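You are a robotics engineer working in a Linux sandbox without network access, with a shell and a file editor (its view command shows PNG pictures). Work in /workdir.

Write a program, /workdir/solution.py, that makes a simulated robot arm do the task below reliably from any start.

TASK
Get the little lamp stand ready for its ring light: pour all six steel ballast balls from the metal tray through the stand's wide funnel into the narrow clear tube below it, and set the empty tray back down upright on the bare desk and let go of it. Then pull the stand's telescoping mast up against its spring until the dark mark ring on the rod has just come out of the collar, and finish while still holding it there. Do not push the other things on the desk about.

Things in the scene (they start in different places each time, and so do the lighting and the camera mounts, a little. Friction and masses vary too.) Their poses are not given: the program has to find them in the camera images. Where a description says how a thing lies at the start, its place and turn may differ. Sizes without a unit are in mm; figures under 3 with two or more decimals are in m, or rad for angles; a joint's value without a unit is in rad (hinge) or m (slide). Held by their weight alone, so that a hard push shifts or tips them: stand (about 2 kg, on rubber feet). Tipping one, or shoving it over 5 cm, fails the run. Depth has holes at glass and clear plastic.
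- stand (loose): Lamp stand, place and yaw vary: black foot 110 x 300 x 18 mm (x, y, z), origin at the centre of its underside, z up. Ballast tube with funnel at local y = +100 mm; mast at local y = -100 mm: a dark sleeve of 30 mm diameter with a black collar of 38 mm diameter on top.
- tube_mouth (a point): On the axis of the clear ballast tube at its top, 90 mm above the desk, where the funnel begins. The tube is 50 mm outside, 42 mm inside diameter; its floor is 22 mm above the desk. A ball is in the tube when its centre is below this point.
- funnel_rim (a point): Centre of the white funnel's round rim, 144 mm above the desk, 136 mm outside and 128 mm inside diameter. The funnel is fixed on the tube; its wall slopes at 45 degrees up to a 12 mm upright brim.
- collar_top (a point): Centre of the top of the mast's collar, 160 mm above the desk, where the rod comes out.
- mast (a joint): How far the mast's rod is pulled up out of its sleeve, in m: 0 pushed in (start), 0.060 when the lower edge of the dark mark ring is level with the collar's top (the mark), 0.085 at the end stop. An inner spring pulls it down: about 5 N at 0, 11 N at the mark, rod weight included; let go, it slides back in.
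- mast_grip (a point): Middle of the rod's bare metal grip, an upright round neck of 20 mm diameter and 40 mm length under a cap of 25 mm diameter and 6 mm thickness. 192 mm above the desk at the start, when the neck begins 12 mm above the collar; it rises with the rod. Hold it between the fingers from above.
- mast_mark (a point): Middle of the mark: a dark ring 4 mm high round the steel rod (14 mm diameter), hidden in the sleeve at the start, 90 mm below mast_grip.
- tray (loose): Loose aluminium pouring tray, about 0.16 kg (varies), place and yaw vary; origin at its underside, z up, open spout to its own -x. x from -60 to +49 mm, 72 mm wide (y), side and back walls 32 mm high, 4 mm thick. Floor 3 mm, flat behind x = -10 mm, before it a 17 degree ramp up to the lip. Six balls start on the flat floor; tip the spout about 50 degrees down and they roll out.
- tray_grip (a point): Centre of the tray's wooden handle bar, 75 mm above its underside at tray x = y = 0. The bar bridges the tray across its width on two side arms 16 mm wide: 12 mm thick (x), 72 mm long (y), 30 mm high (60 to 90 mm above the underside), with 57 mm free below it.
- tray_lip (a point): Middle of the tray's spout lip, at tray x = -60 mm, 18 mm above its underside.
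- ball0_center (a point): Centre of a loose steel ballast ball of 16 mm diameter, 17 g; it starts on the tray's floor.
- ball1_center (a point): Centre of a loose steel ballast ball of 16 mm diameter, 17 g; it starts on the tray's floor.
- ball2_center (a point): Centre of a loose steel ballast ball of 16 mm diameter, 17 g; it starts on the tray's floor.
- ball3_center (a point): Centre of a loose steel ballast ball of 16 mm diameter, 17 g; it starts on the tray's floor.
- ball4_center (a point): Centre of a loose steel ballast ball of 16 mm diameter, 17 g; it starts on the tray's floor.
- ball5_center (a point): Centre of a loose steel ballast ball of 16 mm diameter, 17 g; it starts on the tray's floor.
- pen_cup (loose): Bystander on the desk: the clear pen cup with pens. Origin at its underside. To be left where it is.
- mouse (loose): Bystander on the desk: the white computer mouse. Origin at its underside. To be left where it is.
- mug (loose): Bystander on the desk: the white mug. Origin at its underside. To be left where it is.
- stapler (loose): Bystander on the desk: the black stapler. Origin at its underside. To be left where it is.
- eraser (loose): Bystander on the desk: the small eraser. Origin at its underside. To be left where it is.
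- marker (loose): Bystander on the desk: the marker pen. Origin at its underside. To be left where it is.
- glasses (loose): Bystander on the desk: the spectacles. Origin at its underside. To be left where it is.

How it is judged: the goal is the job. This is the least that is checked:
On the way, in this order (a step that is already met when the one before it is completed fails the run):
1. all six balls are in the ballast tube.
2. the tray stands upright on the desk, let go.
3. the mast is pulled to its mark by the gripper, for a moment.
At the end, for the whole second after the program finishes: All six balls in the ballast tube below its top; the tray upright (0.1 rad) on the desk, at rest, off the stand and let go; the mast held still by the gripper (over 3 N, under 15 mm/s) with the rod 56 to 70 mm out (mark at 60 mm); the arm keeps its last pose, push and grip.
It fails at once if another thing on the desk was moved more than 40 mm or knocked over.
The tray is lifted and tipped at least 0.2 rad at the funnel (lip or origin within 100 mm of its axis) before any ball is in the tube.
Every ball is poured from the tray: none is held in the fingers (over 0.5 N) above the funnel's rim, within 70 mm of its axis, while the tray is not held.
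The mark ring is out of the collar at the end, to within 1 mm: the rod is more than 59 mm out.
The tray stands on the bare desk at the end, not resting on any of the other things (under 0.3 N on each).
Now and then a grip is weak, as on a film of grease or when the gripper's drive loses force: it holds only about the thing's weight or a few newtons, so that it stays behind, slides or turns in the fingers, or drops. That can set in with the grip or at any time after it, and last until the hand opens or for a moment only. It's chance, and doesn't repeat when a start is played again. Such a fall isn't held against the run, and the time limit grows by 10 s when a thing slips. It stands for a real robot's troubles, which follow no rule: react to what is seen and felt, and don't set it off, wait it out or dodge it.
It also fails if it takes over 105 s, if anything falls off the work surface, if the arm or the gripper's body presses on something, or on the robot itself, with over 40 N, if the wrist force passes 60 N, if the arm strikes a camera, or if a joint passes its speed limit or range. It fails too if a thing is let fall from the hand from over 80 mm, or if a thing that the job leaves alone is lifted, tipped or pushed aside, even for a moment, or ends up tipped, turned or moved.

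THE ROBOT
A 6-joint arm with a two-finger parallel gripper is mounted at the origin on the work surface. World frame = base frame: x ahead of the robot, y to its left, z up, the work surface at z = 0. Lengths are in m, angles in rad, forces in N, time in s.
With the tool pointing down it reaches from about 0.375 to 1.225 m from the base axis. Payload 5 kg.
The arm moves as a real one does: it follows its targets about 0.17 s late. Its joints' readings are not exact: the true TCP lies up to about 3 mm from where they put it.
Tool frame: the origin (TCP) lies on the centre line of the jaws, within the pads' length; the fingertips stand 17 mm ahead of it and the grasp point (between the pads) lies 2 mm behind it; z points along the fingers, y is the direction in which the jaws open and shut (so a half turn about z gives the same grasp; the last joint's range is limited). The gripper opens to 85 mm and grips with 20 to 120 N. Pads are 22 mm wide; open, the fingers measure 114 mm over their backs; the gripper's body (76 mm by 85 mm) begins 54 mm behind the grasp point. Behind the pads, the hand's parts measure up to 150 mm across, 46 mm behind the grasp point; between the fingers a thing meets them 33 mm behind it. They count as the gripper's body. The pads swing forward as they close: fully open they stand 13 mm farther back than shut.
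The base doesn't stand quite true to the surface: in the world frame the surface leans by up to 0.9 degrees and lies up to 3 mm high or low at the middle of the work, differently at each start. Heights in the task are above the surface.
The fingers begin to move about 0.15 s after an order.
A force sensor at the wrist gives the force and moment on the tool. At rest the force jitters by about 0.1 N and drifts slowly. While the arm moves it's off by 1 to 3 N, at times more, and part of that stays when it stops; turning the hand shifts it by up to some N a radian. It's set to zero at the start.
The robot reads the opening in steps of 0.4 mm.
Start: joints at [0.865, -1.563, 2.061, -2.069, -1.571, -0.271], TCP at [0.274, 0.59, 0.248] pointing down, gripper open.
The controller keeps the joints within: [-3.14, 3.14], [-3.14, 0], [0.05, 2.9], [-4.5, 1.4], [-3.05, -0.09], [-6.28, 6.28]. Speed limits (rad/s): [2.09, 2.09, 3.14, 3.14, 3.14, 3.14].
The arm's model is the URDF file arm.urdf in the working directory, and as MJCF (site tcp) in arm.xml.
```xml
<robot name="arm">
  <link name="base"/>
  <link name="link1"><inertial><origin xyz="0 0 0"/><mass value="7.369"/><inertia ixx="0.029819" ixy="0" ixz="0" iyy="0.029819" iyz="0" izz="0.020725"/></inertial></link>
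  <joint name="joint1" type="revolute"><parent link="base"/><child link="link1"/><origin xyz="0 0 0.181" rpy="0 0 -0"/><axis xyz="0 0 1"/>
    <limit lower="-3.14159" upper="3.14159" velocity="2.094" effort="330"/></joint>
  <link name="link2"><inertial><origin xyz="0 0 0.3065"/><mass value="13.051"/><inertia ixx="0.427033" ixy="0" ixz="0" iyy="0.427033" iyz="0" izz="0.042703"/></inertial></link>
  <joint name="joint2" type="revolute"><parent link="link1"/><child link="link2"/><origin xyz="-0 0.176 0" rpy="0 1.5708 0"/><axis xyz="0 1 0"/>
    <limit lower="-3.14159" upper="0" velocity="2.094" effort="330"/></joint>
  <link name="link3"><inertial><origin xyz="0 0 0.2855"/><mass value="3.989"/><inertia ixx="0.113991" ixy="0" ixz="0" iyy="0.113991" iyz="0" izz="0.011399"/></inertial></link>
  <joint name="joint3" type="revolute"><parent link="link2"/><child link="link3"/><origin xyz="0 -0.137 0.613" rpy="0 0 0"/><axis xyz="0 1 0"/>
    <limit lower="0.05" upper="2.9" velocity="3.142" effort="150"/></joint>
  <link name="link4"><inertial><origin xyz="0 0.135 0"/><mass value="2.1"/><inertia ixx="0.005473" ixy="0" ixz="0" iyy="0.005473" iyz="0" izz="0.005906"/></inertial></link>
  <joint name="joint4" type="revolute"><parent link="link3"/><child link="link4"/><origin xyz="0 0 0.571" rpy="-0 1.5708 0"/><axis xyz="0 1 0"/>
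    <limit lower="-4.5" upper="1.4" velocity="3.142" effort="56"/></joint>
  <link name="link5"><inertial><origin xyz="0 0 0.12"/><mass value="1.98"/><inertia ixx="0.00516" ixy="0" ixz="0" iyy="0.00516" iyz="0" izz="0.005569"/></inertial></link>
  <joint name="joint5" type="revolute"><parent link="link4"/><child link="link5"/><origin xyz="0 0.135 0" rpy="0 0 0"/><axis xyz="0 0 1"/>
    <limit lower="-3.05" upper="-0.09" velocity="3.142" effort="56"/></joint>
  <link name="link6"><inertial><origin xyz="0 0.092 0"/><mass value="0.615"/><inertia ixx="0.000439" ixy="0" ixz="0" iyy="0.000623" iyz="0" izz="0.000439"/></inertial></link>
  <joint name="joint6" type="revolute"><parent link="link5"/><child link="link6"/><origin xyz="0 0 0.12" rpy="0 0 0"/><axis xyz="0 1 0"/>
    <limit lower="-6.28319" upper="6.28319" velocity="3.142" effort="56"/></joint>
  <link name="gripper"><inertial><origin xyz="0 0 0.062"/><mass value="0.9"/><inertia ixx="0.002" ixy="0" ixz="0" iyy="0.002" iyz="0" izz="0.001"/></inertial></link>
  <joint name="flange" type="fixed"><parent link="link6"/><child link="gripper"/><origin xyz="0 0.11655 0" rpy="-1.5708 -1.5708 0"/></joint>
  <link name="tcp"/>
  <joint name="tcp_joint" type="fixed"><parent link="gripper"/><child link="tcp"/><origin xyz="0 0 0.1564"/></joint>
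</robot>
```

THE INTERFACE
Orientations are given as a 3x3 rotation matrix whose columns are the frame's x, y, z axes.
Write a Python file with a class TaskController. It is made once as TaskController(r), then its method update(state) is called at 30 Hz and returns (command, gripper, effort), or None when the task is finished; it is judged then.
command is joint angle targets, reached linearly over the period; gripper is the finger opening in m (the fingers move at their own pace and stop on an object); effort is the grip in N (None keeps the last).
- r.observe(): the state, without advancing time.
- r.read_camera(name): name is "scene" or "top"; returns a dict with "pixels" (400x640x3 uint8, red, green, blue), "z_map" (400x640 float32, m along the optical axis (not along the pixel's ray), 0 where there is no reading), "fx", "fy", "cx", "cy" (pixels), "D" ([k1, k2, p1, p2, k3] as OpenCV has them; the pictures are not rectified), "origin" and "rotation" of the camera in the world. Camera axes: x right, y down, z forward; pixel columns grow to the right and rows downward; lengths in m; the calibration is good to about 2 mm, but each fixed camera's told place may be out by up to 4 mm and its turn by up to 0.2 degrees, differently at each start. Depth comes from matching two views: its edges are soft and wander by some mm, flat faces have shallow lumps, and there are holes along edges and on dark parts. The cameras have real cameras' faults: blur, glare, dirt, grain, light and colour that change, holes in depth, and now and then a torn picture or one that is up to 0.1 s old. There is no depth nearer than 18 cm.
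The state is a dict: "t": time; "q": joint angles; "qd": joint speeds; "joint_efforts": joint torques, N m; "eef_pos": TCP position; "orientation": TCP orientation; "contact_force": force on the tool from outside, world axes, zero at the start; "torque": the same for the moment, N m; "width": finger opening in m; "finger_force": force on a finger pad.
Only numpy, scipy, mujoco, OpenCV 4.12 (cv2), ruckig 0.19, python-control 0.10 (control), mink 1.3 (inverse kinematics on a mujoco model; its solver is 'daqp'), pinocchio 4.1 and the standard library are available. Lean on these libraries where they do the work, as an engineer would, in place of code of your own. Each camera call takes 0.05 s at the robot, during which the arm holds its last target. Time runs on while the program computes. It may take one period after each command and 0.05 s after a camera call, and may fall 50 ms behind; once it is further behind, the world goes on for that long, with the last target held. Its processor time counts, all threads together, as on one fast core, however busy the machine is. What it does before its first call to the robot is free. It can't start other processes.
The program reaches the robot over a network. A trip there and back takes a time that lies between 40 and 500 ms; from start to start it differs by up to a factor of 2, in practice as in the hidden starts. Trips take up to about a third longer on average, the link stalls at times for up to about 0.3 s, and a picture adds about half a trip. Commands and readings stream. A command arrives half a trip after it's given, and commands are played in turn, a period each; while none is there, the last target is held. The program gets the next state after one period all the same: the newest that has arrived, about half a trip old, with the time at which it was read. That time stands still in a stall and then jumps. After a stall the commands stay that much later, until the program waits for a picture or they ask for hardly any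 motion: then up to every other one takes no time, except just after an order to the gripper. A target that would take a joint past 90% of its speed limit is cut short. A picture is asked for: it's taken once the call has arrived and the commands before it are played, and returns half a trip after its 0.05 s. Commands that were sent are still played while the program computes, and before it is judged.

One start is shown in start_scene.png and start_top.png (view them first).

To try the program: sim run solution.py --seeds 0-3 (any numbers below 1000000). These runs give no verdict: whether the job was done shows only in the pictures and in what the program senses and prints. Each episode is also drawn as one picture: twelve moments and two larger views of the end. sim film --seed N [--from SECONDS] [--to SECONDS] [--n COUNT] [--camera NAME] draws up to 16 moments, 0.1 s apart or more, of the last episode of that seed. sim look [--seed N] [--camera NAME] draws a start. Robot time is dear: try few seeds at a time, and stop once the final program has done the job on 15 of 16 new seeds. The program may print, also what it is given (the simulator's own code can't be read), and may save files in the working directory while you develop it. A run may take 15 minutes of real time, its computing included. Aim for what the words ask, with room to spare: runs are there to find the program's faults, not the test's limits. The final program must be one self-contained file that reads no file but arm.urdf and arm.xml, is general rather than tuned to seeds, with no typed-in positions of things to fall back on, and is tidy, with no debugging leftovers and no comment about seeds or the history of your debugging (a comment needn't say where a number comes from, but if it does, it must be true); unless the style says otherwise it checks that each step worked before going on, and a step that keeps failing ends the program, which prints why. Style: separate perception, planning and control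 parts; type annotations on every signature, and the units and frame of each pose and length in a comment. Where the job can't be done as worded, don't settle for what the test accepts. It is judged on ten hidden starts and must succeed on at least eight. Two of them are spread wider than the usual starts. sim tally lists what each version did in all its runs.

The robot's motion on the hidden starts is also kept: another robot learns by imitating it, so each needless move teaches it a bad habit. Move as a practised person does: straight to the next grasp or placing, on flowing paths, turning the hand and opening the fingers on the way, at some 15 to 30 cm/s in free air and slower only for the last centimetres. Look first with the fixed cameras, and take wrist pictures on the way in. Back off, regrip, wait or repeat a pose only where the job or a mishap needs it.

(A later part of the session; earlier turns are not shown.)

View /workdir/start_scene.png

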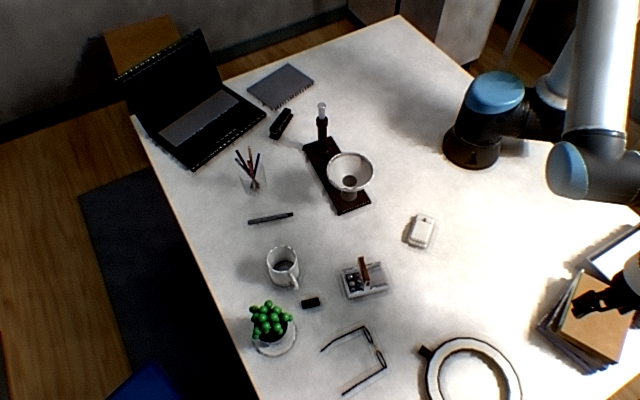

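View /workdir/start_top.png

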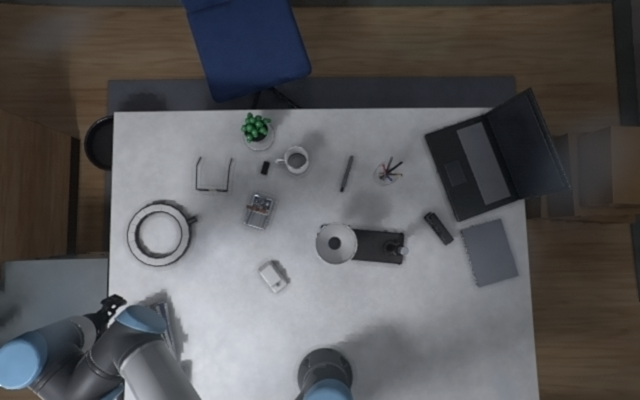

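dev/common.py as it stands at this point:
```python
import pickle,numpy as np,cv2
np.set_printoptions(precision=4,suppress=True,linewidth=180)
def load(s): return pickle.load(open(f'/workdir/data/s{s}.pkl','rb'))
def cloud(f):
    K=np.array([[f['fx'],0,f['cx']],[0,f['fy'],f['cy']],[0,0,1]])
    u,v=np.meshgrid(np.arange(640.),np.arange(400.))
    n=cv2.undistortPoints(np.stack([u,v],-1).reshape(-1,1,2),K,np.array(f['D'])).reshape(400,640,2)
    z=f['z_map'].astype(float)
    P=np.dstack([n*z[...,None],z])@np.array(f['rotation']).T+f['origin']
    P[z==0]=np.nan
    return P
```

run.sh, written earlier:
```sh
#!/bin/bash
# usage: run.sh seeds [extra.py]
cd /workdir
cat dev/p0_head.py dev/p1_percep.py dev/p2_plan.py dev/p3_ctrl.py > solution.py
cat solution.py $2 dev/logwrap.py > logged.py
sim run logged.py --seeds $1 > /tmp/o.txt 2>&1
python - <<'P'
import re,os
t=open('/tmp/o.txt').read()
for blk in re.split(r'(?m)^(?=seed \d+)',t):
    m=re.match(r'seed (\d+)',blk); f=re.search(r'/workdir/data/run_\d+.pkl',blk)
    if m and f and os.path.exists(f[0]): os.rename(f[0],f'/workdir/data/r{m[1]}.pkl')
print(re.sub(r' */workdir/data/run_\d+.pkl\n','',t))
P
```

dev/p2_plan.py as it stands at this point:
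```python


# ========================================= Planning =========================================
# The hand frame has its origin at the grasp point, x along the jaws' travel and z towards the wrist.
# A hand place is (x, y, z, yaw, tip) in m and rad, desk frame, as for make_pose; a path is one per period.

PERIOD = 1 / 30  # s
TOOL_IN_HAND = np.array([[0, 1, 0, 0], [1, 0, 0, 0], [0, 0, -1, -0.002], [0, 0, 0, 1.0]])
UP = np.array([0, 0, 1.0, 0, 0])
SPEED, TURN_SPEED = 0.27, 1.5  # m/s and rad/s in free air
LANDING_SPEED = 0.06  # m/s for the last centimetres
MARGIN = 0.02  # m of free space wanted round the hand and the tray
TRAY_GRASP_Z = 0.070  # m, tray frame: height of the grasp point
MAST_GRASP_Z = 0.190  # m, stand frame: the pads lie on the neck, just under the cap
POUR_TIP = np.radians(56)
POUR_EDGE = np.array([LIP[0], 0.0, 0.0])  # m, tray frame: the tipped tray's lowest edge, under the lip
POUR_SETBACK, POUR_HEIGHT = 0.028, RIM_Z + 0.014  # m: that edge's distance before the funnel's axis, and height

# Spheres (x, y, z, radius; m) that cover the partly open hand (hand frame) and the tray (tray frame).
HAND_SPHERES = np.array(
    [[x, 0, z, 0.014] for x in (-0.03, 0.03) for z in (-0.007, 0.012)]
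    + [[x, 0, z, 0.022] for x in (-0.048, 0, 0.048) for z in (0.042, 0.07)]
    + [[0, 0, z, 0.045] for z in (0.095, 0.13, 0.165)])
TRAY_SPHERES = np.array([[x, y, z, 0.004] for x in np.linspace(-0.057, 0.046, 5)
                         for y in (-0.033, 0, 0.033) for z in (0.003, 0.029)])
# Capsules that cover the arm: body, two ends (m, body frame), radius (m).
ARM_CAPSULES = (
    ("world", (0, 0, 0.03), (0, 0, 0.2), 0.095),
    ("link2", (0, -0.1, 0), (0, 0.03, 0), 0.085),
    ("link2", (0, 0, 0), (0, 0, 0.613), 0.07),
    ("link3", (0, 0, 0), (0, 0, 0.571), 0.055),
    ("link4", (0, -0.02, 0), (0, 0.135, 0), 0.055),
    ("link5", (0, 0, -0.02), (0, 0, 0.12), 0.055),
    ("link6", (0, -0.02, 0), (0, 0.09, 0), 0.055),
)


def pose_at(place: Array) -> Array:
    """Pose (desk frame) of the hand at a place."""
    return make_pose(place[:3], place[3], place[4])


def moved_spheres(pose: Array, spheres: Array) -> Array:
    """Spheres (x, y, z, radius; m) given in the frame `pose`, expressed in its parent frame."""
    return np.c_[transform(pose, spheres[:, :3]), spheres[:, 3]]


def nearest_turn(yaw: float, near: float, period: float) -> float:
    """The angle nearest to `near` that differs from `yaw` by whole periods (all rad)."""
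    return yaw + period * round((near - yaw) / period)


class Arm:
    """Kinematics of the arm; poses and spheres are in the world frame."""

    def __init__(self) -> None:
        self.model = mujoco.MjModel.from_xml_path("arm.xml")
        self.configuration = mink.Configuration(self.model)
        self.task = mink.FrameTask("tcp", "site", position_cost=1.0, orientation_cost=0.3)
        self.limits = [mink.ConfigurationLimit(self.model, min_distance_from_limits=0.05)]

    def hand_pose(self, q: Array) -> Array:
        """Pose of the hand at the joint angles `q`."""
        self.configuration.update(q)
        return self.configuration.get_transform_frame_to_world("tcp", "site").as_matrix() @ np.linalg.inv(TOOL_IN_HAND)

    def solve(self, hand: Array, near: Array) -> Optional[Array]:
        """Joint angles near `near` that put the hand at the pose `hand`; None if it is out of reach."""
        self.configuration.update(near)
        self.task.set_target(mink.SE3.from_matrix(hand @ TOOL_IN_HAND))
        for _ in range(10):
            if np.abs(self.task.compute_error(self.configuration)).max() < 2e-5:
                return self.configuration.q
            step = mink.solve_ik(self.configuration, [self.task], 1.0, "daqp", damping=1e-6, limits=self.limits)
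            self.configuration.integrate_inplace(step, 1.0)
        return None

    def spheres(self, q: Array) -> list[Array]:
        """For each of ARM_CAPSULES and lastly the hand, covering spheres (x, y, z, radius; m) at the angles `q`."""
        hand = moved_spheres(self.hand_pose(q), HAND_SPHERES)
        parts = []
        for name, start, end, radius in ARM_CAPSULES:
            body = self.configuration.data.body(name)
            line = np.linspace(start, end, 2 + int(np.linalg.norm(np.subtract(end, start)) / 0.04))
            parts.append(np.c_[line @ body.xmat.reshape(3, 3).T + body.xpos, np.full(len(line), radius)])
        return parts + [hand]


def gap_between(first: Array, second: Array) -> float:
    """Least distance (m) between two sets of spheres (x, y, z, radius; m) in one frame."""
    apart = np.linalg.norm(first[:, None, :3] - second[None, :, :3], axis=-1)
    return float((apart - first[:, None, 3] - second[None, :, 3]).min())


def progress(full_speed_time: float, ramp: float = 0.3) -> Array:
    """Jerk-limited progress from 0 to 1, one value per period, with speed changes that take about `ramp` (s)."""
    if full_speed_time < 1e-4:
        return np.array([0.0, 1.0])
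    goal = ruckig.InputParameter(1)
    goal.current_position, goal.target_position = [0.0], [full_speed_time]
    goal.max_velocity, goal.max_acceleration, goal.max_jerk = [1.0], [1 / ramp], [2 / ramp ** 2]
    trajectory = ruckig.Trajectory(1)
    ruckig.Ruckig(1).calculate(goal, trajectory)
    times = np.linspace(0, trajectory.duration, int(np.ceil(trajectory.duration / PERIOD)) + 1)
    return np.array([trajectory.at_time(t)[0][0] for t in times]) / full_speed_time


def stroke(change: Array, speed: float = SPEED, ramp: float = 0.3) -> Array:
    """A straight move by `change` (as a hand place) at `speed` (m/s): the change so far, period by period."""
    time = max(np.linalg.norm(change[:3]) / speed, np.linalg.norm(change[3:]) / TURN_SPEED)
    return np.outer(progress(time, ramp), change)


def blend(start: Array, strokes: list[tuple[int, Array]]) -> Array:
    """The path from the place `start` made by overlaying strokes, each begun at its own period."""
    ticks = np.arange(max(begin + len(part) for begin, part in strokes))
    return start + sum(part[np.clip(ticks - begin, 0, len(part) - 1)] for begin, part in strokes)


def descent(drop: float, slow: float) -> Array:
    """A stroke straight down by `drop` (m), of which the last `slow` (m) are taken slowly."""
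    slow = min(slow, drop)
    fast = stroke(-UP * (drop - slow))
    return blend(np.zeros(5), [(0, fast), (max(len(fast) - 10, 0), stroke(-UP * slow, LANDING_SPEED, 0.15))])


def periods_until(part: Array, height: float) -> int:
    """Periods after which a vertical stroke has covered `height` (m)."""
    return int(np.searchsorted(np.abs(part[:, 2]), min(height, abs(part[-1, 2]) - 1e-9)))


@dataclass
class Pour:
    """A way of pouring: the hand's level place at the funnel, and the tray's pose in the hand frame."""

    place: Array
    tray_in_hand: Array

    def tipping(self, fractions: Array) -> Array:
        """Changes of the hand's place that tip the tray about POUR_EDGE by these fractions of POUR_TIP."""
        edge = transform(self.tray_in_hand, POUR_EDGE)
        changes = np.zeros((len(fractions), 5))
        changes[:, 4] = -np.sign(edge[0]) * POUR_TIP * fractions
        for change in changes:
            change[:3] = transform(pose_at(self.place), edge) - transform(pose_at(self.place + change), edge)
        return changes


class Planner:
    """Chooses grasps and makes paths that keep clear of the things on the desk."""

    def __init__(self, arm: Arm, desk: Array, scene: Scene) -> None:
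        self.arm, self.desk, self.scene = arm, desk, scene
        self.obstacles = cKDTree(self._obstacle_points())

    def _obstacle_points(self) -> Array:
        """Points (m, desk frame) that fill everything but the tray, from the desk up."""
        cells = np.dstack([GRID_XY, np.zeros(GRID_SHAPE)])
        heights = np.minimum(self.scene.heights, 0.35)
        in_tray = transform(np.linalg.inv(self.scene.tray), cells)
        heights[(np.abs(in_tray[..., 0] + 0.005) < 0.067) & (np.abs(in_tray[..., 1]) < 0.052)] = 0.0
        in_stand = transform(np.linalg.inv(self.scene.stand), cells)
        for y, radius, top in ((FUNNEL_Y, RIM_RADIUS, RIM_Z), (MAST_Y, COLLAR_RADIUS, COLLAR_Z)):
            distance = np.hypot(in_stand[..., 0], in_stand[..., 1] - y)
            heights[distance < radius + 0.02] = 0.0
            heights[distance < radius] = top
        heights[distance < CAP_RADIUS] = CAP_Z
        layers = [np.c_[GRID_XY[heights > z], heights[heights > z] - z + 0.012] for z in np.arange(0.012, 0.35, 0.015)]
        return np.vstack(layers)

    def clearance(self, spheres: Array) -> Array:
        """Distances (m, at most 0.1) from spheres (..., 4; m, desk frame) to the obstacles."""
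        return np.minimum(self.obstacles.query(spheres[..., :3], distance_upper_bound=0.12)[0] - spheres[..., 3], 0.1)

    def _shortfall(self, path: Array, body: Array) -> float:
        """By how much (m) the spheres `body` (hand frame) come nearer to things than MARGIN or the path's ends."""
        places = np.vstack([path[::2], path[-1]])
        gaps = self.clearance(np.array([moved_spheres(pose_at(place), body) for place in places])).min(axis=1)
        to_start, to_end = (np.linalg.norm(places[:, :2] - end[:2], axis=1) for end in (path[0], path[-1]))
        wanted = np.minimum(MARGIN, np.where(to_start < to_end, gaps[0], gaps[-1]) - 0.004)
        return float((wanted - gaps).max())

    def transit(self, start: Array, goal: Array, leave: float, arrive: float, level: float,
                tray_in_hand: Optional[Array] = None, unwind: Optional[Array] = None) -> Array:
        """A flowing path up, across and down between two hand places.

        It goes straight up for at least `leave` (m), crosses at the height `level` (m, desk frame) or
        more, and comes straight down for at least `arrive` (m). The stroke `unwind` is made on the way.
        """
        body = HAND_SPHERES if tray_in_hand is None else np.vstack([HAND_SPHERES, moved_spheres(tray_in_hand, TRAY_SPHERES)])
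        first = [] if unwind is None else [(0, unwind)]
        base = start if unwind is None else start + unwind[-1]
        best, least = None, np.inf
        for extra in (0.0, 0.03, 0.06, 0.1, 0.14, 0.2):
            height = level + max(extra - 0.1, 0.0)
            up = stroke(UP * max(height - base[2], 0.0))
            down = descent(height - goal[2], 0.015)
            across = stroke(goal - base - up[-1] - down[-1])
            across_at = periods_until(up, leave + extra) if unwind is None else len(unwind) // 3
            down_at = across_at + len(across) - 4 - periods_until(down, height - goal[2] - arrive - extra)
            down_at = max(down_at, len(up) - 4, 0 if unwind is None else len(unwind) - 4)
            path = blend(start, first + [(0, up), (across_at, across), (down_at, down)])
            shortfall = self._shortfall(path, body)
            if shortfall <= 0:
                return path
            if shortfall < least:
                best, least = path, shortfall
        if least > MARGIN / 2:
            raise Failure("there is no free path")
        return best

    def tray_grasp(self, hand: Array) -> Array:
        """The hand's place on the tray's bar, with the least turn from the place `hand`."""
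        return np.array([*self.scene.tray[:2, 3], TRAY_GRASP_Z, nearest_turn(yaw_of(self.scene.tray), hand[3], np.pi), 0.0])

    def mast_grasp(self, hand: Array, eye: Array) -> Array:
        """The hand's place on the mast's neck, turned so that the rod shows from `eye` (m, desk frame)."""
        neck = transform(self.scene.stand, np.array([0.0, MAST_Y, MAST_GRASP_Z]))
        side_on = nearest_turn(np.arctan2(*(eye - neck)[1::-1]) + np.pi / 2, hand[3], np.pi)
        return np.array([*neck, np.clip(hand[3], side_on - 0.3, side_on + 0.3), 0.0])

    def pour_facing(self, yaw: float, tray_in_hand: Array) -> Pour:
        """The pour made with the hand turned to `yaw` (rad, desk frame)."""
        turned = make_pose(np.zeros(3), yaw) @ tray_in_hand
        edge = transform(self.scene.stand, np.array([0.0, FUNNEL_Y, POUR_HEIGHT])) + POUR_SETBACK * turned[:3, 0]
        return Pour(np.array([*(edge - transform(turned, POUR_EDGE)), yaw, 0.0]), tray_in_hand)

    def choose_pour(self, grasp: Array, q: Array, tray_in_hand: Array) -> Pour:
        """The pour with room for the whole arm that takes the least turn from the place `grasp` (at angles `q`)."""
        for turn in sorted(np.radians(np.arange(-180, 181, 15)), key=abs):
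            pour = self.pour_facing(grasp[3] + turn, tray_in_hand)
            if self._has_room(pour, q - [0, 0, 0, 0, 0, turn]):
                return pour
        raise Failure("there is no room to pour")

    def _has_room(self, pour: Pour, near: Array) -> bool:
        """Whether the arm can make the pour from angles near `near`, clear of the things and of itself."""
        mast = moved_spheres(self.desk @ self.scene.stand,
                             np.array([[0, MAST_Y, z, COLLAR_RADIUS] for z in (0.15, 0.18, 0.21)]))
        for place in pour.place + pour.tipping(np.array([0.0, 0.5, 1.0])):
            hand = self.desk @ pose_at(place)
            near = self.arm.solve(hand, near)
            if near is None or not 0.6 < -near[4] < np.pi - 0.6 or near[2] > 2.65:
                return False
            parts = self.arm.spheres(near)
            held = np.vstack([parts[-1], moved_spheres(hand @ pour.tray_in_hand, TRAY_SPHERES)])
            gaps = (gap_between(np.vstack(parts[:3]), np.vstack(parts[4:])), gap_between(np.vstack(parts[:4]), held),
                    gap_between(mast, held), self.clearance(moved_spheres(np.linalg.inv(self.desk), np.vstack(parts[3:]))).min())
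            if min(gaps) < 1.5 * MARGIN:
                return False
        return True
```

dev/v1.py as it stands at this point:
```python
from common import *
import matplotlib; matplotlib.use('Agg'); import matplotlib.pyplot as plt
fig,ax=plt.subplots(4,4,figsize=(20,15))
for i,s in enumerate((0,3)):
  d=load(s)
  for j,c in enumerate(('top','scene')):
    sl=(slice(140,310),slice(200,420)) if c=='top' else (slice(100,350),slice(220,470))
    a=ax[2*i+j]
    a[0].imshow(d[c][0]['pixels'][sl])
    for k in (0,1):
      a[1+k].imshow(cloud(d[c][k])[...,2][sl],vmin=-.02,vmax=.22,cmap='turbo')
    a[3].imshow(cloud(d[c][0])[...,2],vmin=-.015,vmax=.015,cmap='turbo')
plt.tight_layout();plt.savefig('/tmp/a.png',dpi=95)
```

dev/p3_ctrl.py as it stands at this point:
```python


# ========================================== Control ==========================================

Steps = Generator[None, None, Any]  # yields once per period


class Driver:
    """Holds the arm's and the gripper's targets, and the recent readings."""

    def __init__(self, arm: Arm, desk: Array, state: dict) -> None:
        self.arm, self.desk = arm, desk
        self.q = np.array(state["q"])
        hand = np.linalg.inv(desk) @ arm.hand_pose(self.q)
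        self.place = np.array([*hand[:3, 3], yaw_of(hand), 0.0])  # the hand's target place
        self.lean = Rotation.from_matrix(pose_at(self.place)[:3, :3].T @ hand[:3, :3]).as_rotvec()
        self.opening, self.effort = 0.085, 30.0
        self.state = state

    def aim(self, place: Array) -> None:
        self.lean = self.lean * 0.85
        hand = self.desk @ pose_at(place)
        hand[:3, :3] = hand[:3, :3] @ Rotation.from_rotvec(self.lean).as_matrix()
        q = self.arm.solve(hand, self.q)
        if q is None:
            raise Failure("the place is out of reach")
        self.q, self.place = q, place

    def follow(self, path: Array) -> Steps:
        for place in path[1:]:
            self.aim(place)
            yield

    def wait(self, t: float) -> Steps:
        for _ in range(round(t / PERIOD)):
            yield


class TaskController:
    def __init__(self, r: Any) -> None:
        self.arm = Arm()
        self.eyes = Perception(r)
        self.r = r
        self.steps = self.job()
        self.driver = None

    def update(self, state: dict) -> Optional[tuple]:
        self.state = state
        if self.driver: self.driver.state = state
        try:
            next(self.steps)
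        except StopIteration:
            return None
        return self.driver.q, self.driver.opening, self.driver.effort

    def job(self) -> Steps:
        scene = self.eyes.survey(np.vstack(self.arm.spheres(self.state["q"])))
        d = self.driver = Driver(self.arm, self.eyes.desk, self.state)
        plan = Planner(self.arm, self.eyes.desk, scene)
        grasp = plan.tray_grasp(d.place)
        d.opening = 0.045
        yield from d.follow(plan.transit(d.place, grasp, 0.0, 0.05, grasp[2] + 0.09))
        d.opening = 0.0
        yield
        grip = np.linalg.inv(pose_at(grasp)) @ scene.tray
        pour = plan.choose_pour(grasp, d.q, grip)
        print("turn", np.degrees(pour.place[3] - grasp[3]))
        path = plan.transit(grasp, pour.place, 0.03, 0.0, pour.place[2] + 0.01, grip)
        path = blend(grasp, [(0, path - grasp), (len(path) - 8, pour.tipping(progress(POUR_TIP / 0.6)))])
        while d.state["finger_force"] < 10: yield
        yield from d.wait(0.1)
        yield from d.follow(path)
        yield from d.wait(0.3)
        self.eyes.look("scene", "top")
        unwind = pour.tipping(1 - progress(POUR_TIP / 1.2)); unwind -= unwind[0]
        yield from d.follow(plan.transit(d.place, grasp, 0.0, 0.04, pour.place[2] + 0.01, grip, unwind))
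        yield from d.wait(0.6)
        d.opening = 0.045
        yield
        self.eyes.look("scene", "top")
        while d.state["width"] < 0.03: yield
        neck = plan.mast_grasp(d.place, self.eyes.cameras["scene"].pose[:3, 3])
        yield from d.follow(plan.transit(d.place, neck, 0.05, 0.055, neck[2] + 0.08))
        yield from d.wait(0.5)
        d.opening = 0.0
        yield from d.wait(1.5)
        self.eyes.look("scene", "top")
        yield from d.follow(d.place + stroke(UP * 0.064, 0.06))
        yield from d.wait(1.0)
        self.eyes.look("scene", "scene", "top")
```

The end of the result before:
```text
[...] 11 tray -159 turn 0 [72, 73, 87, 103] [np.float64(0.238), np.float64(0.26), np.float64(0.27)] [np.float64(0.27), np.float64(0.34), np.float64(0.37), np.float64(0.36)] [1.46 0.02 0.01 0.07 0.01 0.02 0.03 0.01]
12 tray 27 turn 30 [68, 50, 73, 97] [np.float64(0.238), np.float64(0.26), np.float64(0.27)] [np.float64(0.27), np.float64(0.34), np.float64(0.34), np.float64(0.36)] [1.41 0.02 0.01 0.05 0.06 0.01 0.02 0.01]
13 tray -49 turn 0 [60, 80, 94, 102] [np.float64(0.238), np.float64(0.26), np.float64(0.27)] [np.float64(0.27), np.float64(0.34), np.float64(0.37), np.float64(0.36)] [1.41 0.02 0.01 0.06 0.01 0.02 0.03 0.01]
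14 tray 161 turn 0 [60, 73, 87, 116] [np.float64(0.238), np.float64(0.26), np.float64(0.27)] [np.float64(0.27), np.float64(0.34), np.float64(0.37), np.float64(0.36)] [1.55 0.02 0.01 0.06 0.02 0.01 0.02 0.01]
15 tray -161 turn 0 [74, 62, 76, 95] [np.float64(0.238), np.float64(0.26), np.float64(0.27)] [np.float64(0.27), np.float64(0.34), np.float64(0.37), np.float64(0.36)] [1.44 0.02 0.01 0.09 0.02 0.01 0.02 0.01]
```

```bash
cd /workdir/dev; sed -i 's/^SPEED, TURN_SPEED = 0.27, 1.5.*/SPEED, CLIMB_SPEED, TURN_SPEED = 0.25, 0.19, 1.5  # m\/s, m\/s and rad\/s in free air/; s/fast = stroke(-UP \* (drop - slow))/fast = stroke(-UP * (drop - slow), CLIMB_SPEED)/; s/up = stroke(UP \* max(height - base\[2\], 0.0))/up = stroke(UP * max(height - base[2], 0.0), CLIMB_SPEED)/' p2_plan.py; time ./run.sh 0-1; ls ../pics
```

```text
seed 0: ran (23.37 s, 0.38 s of it while the program computed)
  peaks (forces smoothed over 0.04 s; joint_speed as a share of its limit): {'wrist_N': 11.82, 'joint_speed': 0.52}
  printed:
    turn 14.999999999999996
seed 1: ran (23.55 s, 0.41 s of it while the program computed)
  peaks (forces smoothed over 0.04 s; joint_speed as a share of its limit): {'wrist_N': 11.78, 'joint_speed': 0.44}
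  printed:
    turn 0.0
seed 0 drawn, picture: /workdir/pics/film_18_0.png
seed 1 drawn, picture: /workdir/pics/film_18_1.png
2 run

film_18_0.png
film_18_1.png

real	2m3.084s
user	0m0.101s
sys	0m0.067s
```

View /workdir/pics/film_18_0.png

```bash
cd /workdir/dev; cat > pl.py <<'E'
from common import *
import sys,matplotlib; matplotlib.use('Agg'); import matplotlib.pyplot as plt
S=[int(a) for a in sys.argv[1:]]
fig,ax=plt.subplots(5,len(S),figsize=(min(10*len(S),20),12),sharex='col',squeeze=False)
for j,s in enumerate(S):
    r=pickle.load(open(f'../data/r{s}.pkl','rb')); L=r['log']; g=lambda k:np.array([l[0][k] for l in L]); t=g('t')
    ax[0,j].plot(t,g('eef_pos')); ax[0,j].plot(t,[l[2][:3] if l[2] is not None else [np.nan]*3 for l in L],':'); ax[0,j].set_title(s)
    ax[1,j].plot(t,g('contact_force')); ax[2,j].plot(t,g('torque')); ax[3,j].plot(t,g('width')*1000); ax[3,j].plot(t,g('finger_force')); ax[4,j].plot(t,g('qd'))
    for f in r['frames']: ax[3,j].axvline(f[2]['t'],c='k',lw=.5)
    for a in ax[:,j]: a.grid()
plt.tight_layout(); plt.savefig('/tmp/a.png',dpi=95)
E
python pl.py 0 1
```

View /tmp/a.png

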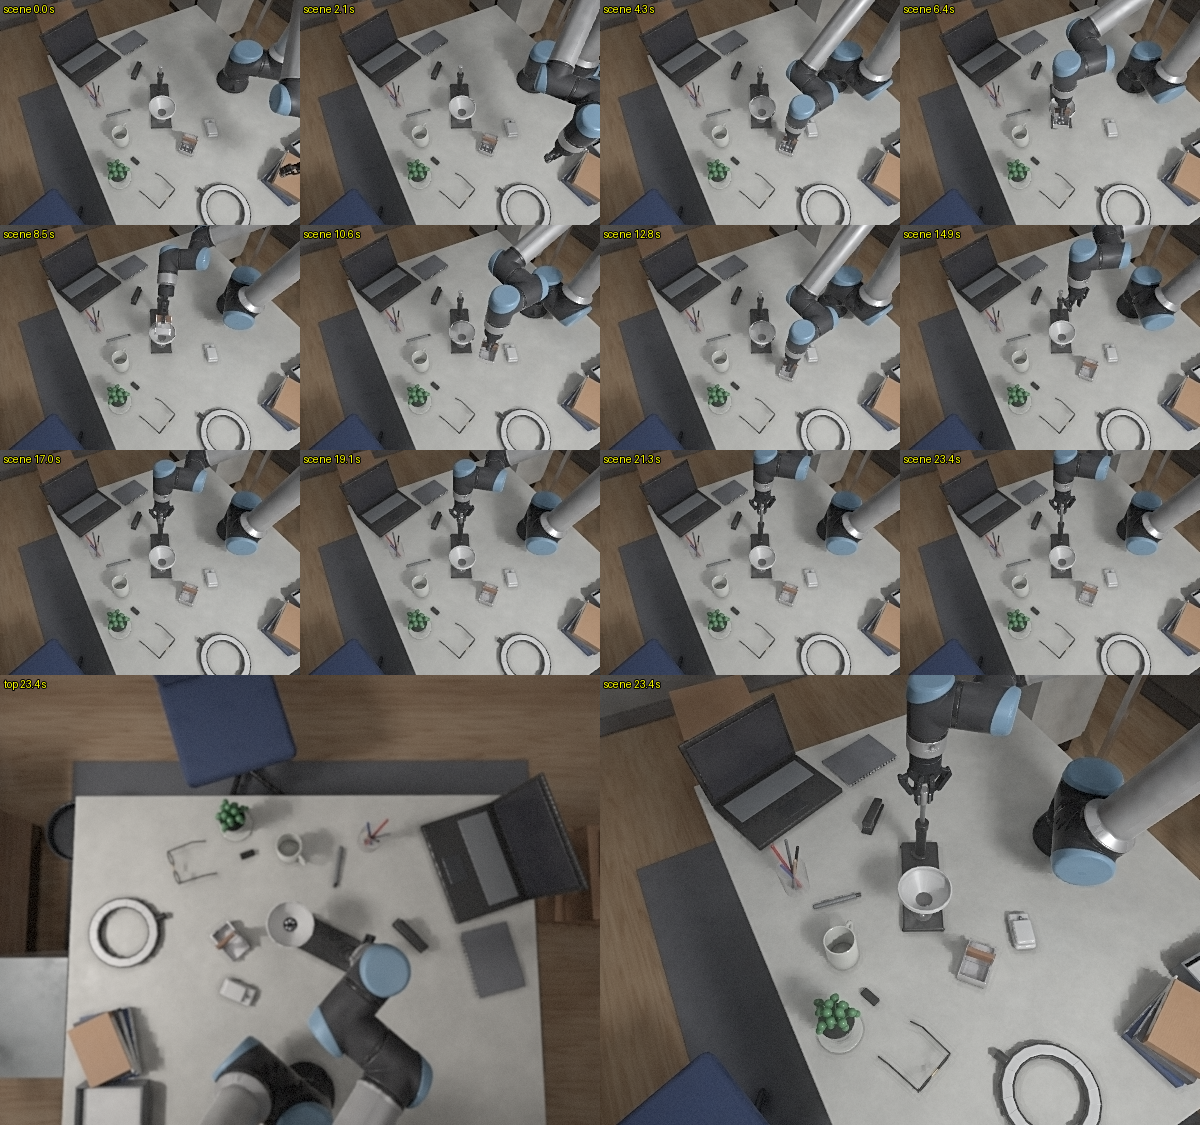

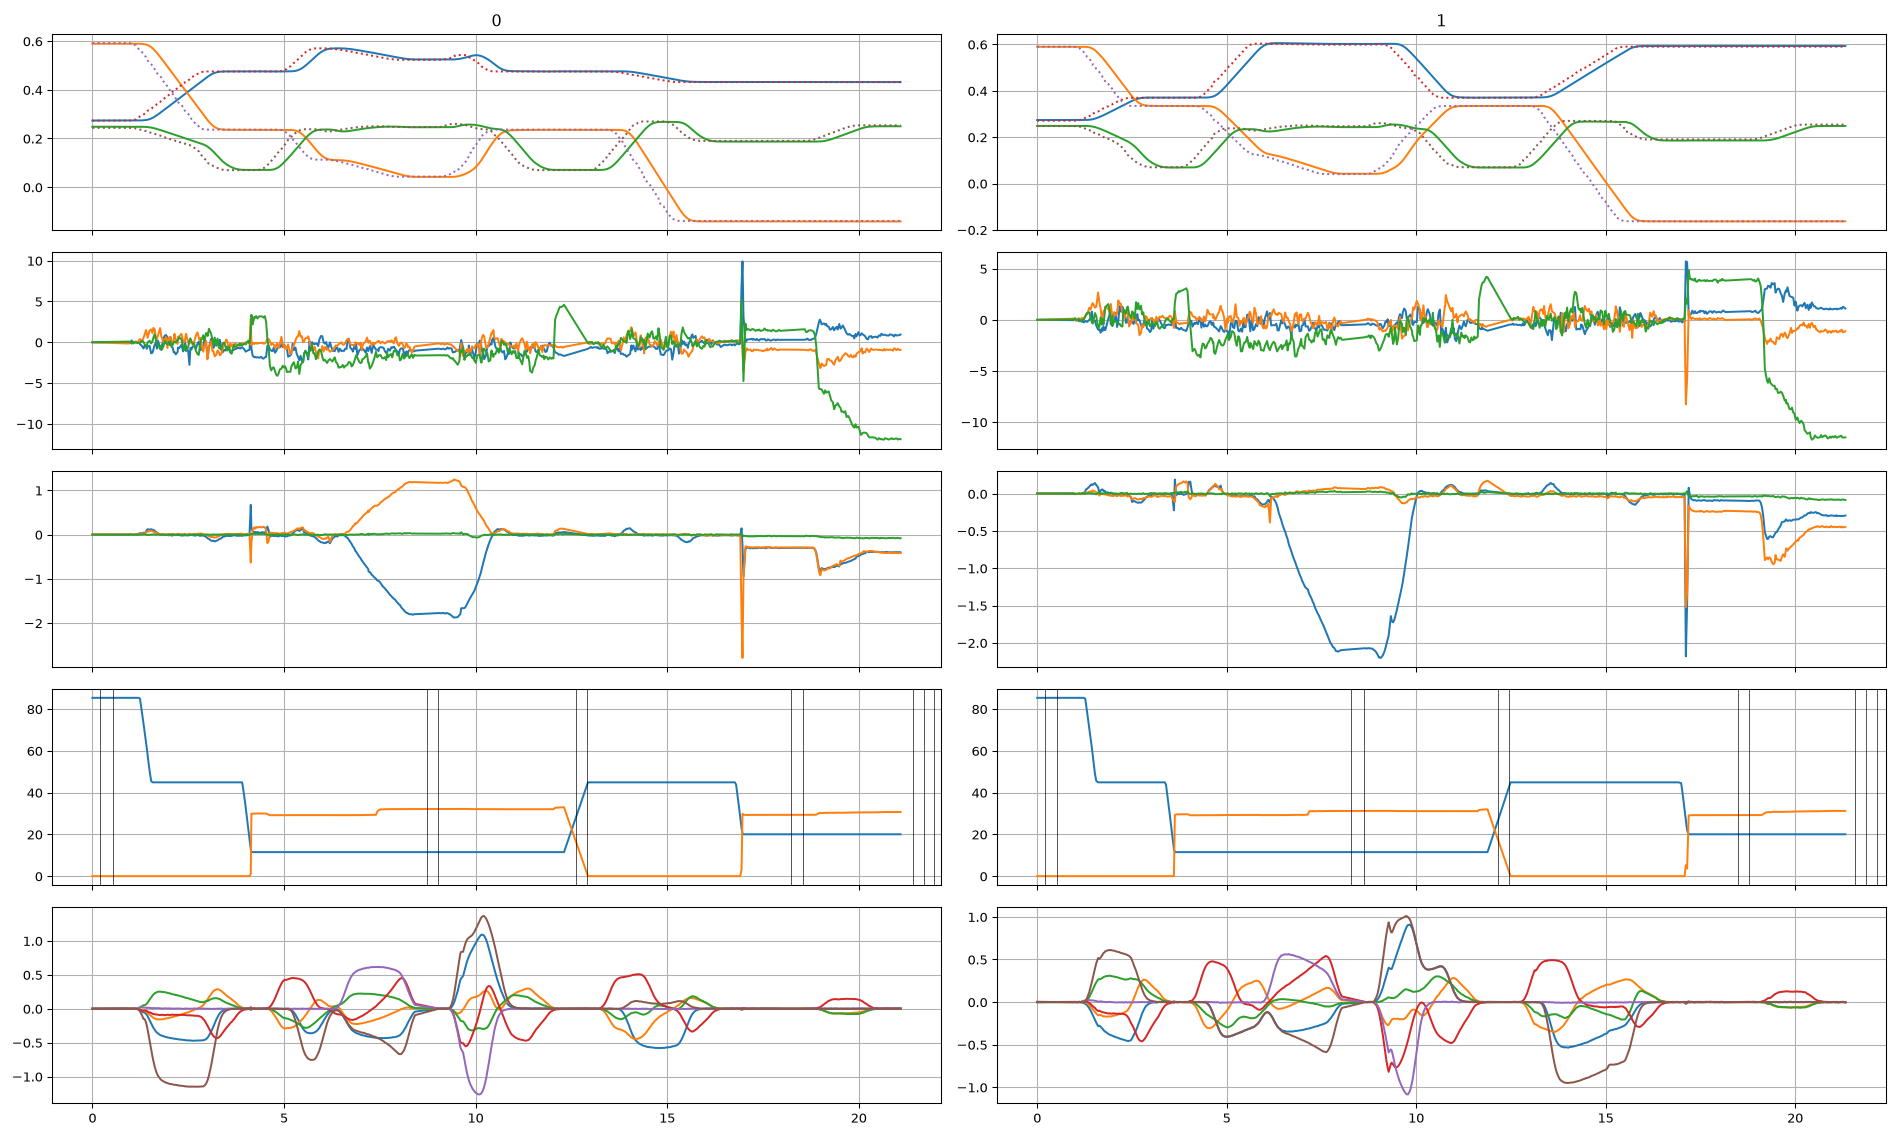

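```bash
cd /workdir/dev; cat > fr.py <<'E'
from common import *
import sys,os; os.chdir('/workdir'); sys.path.insert(0,'.'); from solution import *
def replay(s):
    r=pickle.load(open(f'data/r{s}.pkl','rb'))
    class R:
        i=0
        def read_camera(s,n): s.i+=1; return r['frames'][s.i-1][3]
    arm=Arm(); e=Perception(R()); sc=e.survey(np.vstack(arm.spheres(r['log'][0][0]['q'])))
    return r,arm,e,sc
def crop(f,v,P,r,size=300):
    u,w=v.project(P).round().astype(int)
    return cv2.resize(cv2.getRectSubPix(f['pixels'],(2*r,2*r),(u+.5,w+.5)),(size,size),interpolation=cv2.INTER_CUBIC)
if __name__=='__main__':
  rows=[]
  for s in map(int,sys.argv[1:]):
    r,arm,e,sc=replay(s); F=r['frames']
    fun=transform(sc.stand,np.array([0,.1,.13])); mast=transform(sc.stand,np.array([0,-.1,.2])); tr=sc.tray[:3,3]+[0,0,.04]
    t=[]
    for i,P,rad in((2,fun+[0,0,.05],55),(3,fun,55),(4,tr,40),(5,fun,25),(6,mast,30),(7,tr,30),(0,fun,25),(10,fun,25),(9,tr,30),(8,mast+[0,0,.02],30),(9,mast,20),(1,mast,20)):
        t.append(crop(F[i][3],View(F[i][3],e.cameras[F[i][0]],e.desk),P,rad))
    rows+=[np.hstack(t[:6]),np.hstack(t[6:])]
  cv2.imwrite('/tmp/a.png',np.vstack(rows)[...,::-1])
E
python fr.py 0 1
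```

View /tmp/a.png

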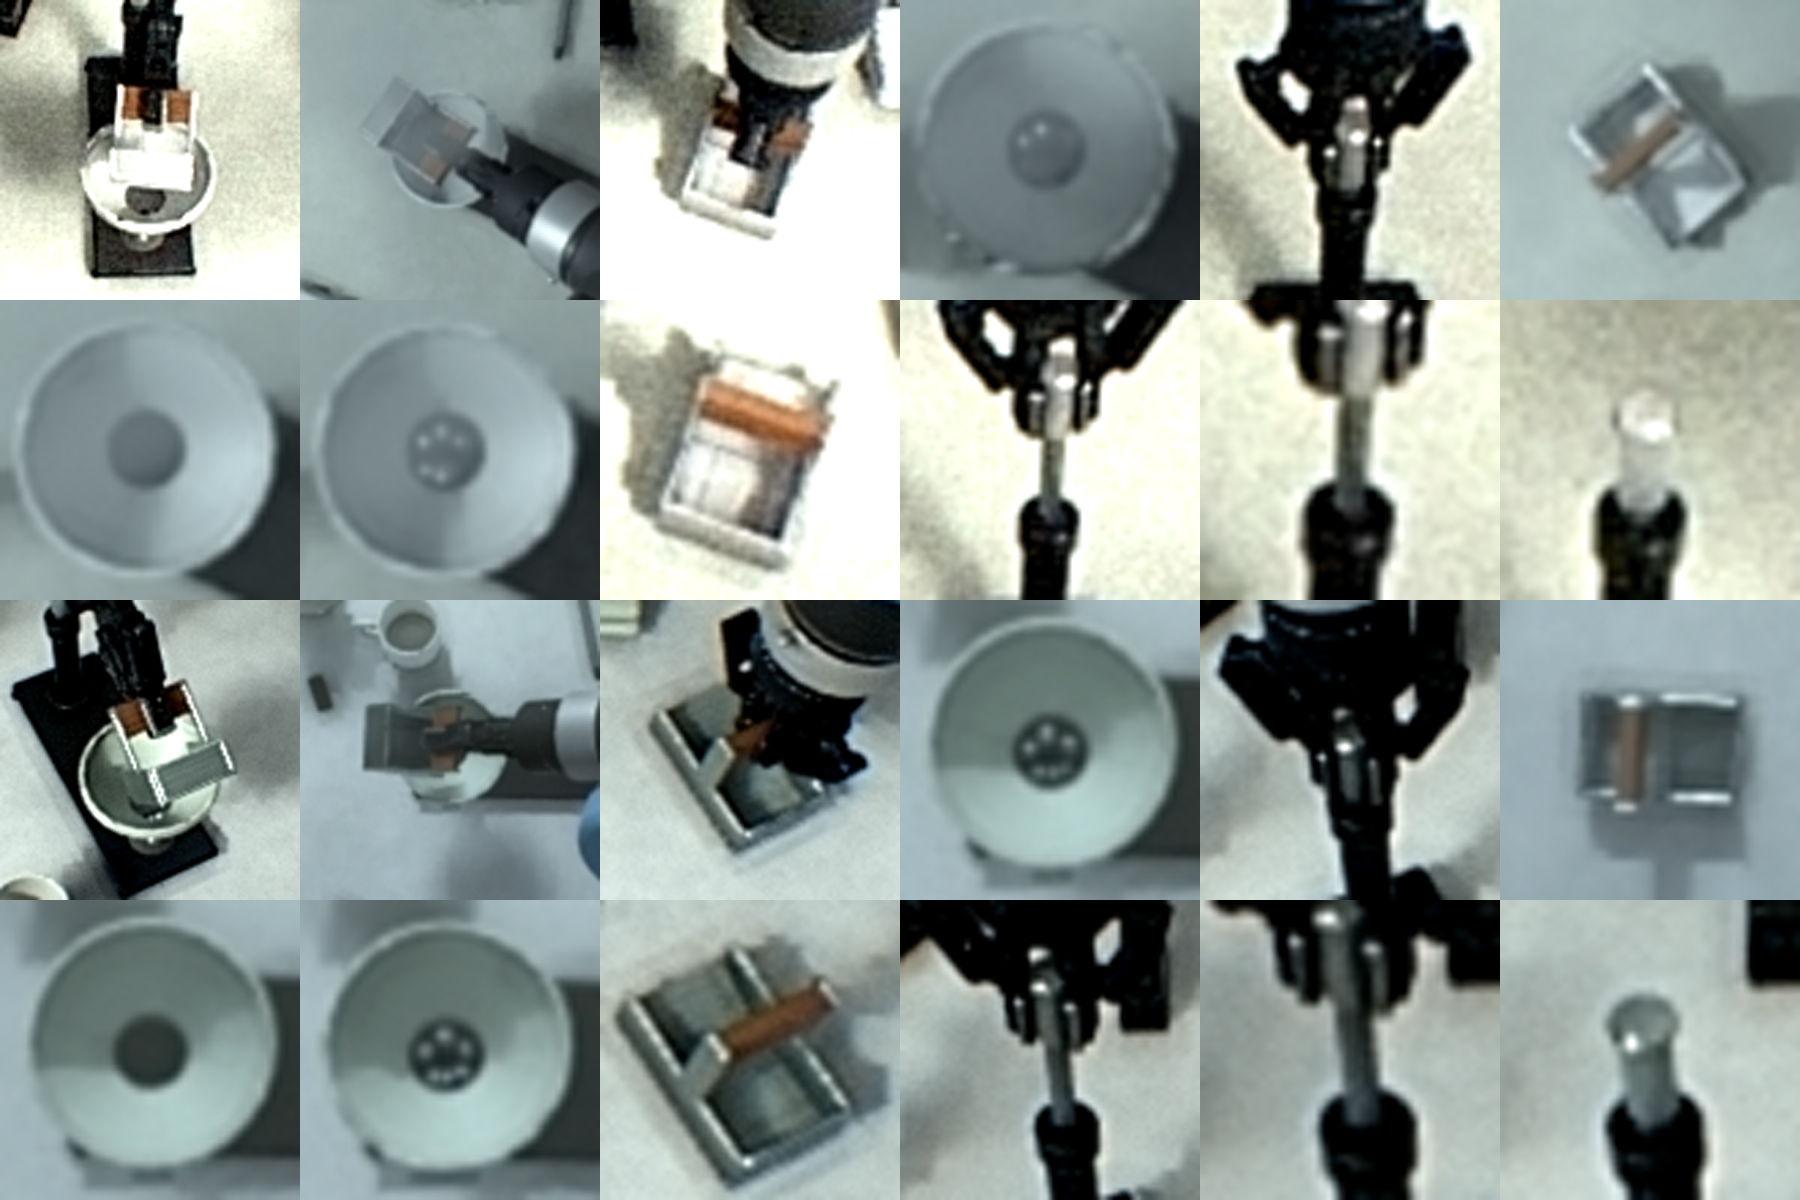

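```bash
cd /workdir/dev; sed -i 's/while d.state\["finger_force"\] < 10: yield/while d.state["width"] > 0.016: yield/' p3_ctrl.py; time ./run.sh 2-9 | grep -v drawn
cat > pl2.py <<'E'
from common import *
import sys,matplotlib; matplotlib.use('Agg'); import matplotlib.pyplot as plt
S=[int(a) for a in sys.argv[1:]]
fig,ax=plt.subplots((len(S)+1)//2,2,figsize=(20,3.2*((len(S)+1)//2)),squeeze=False)
for a,s in zip(ax.flat,S):
    r=pickle.load(open(f'../data/r{s}.pkl','rb')); L=r['log']; g=lambda k:np.array([l[0][k] for l in L]); t=g('t')
    a.plot(t,g('contact_force'),lw=.8); a.plot(t,g('width')*200,'k'); a.plot(t,g('finger_force')/4,'m'); a.plot(t,g('eef_pos')[:,2]*50,'c'); a.set_title(s); a.grid(); a.set_ylim(-14,18)
    for f in r['frames']: a.axvline(f[2]['t'],c='k',lw=.3)
plt.tight_layout(); plt.savefig('/tmp/a.png',dpi=95)
E
python pl2.py 2 3 4 5 6 7 8 9
```

View /tmp/a.png

```text
seed 2: ran (22.08 s, 0.4 s of it while the program computed)
  peaks (forces smoothed over 0.04 s; joint_speed as a share of its limit): {'wrist_N': 11.79, 'joint_speed': 0.76}
  printed:
    turn 44.99999999999999
seed 3: ran (23.08 s, 0.35 s of it while the program computed)
  peaks (forces smoothed over 0.04 s; joint_speed as a share of its limit): {'wrist_N': 11.83, 'joint_speed': 0.48}
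  printed:
    turn 0.0
seed 4: ran (22.37 s, 0.38 s of it while the program computed)
  peaks (forces smoothed over 0.04 s; joint_speed as a share of its limit): {'wrist_N': 11.83, 'joint_speed': 0.36}
  printed:
    turn 0.0
seed 5: ran (22.7 s, 0.42 s of it while the program computed)
  peaks (forces smoothed over 0.04 s; joint_speed as a share of its limit): {'wrist_N': 11.83, 'joint_speed': 0.38}
  printed:
    turn 0.0
seed 6: ran (22.87 s, 0.36 s of it while the program computed)
  peaks (forces smoothed over 0.04 s; joint_speed as a share of its limit): {'wrist_N': 11.82, 'joint_speed': 0.54}
  printed:
    turn 0.0
seed 7: ran (24.27 s, 0.4 s of it while the program computed)
  peaks (forces smoothed over 0.04 s; joint_speed as a share of its limit): {'wrist_N': 11.83, 'joint_speed': 0.48}
  printed:
    turn 0.0
seed 8: ran (23.82 s, 0.34 s of it while the program computed)
  peaks (forces smoothed over 0.04 s; joint_speed as a share of its limit): {'wrist_N': 11.77, 'joint_speed': 0.37}
  printed:
    turn -30.000000000000004
seed 9: ran (24.57 s, 0.28 s of it while the program computed)
  peaks (forces smoothed over 0.04 s; joint_speed as a share of its limit): {'wrist_N': 11.79, 'joint_speed': 0.4}
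  printed:
    turn -59.99999999999999
8 run


real	3m27.228s
user	0m0.126s
sys	0m0.043s
```

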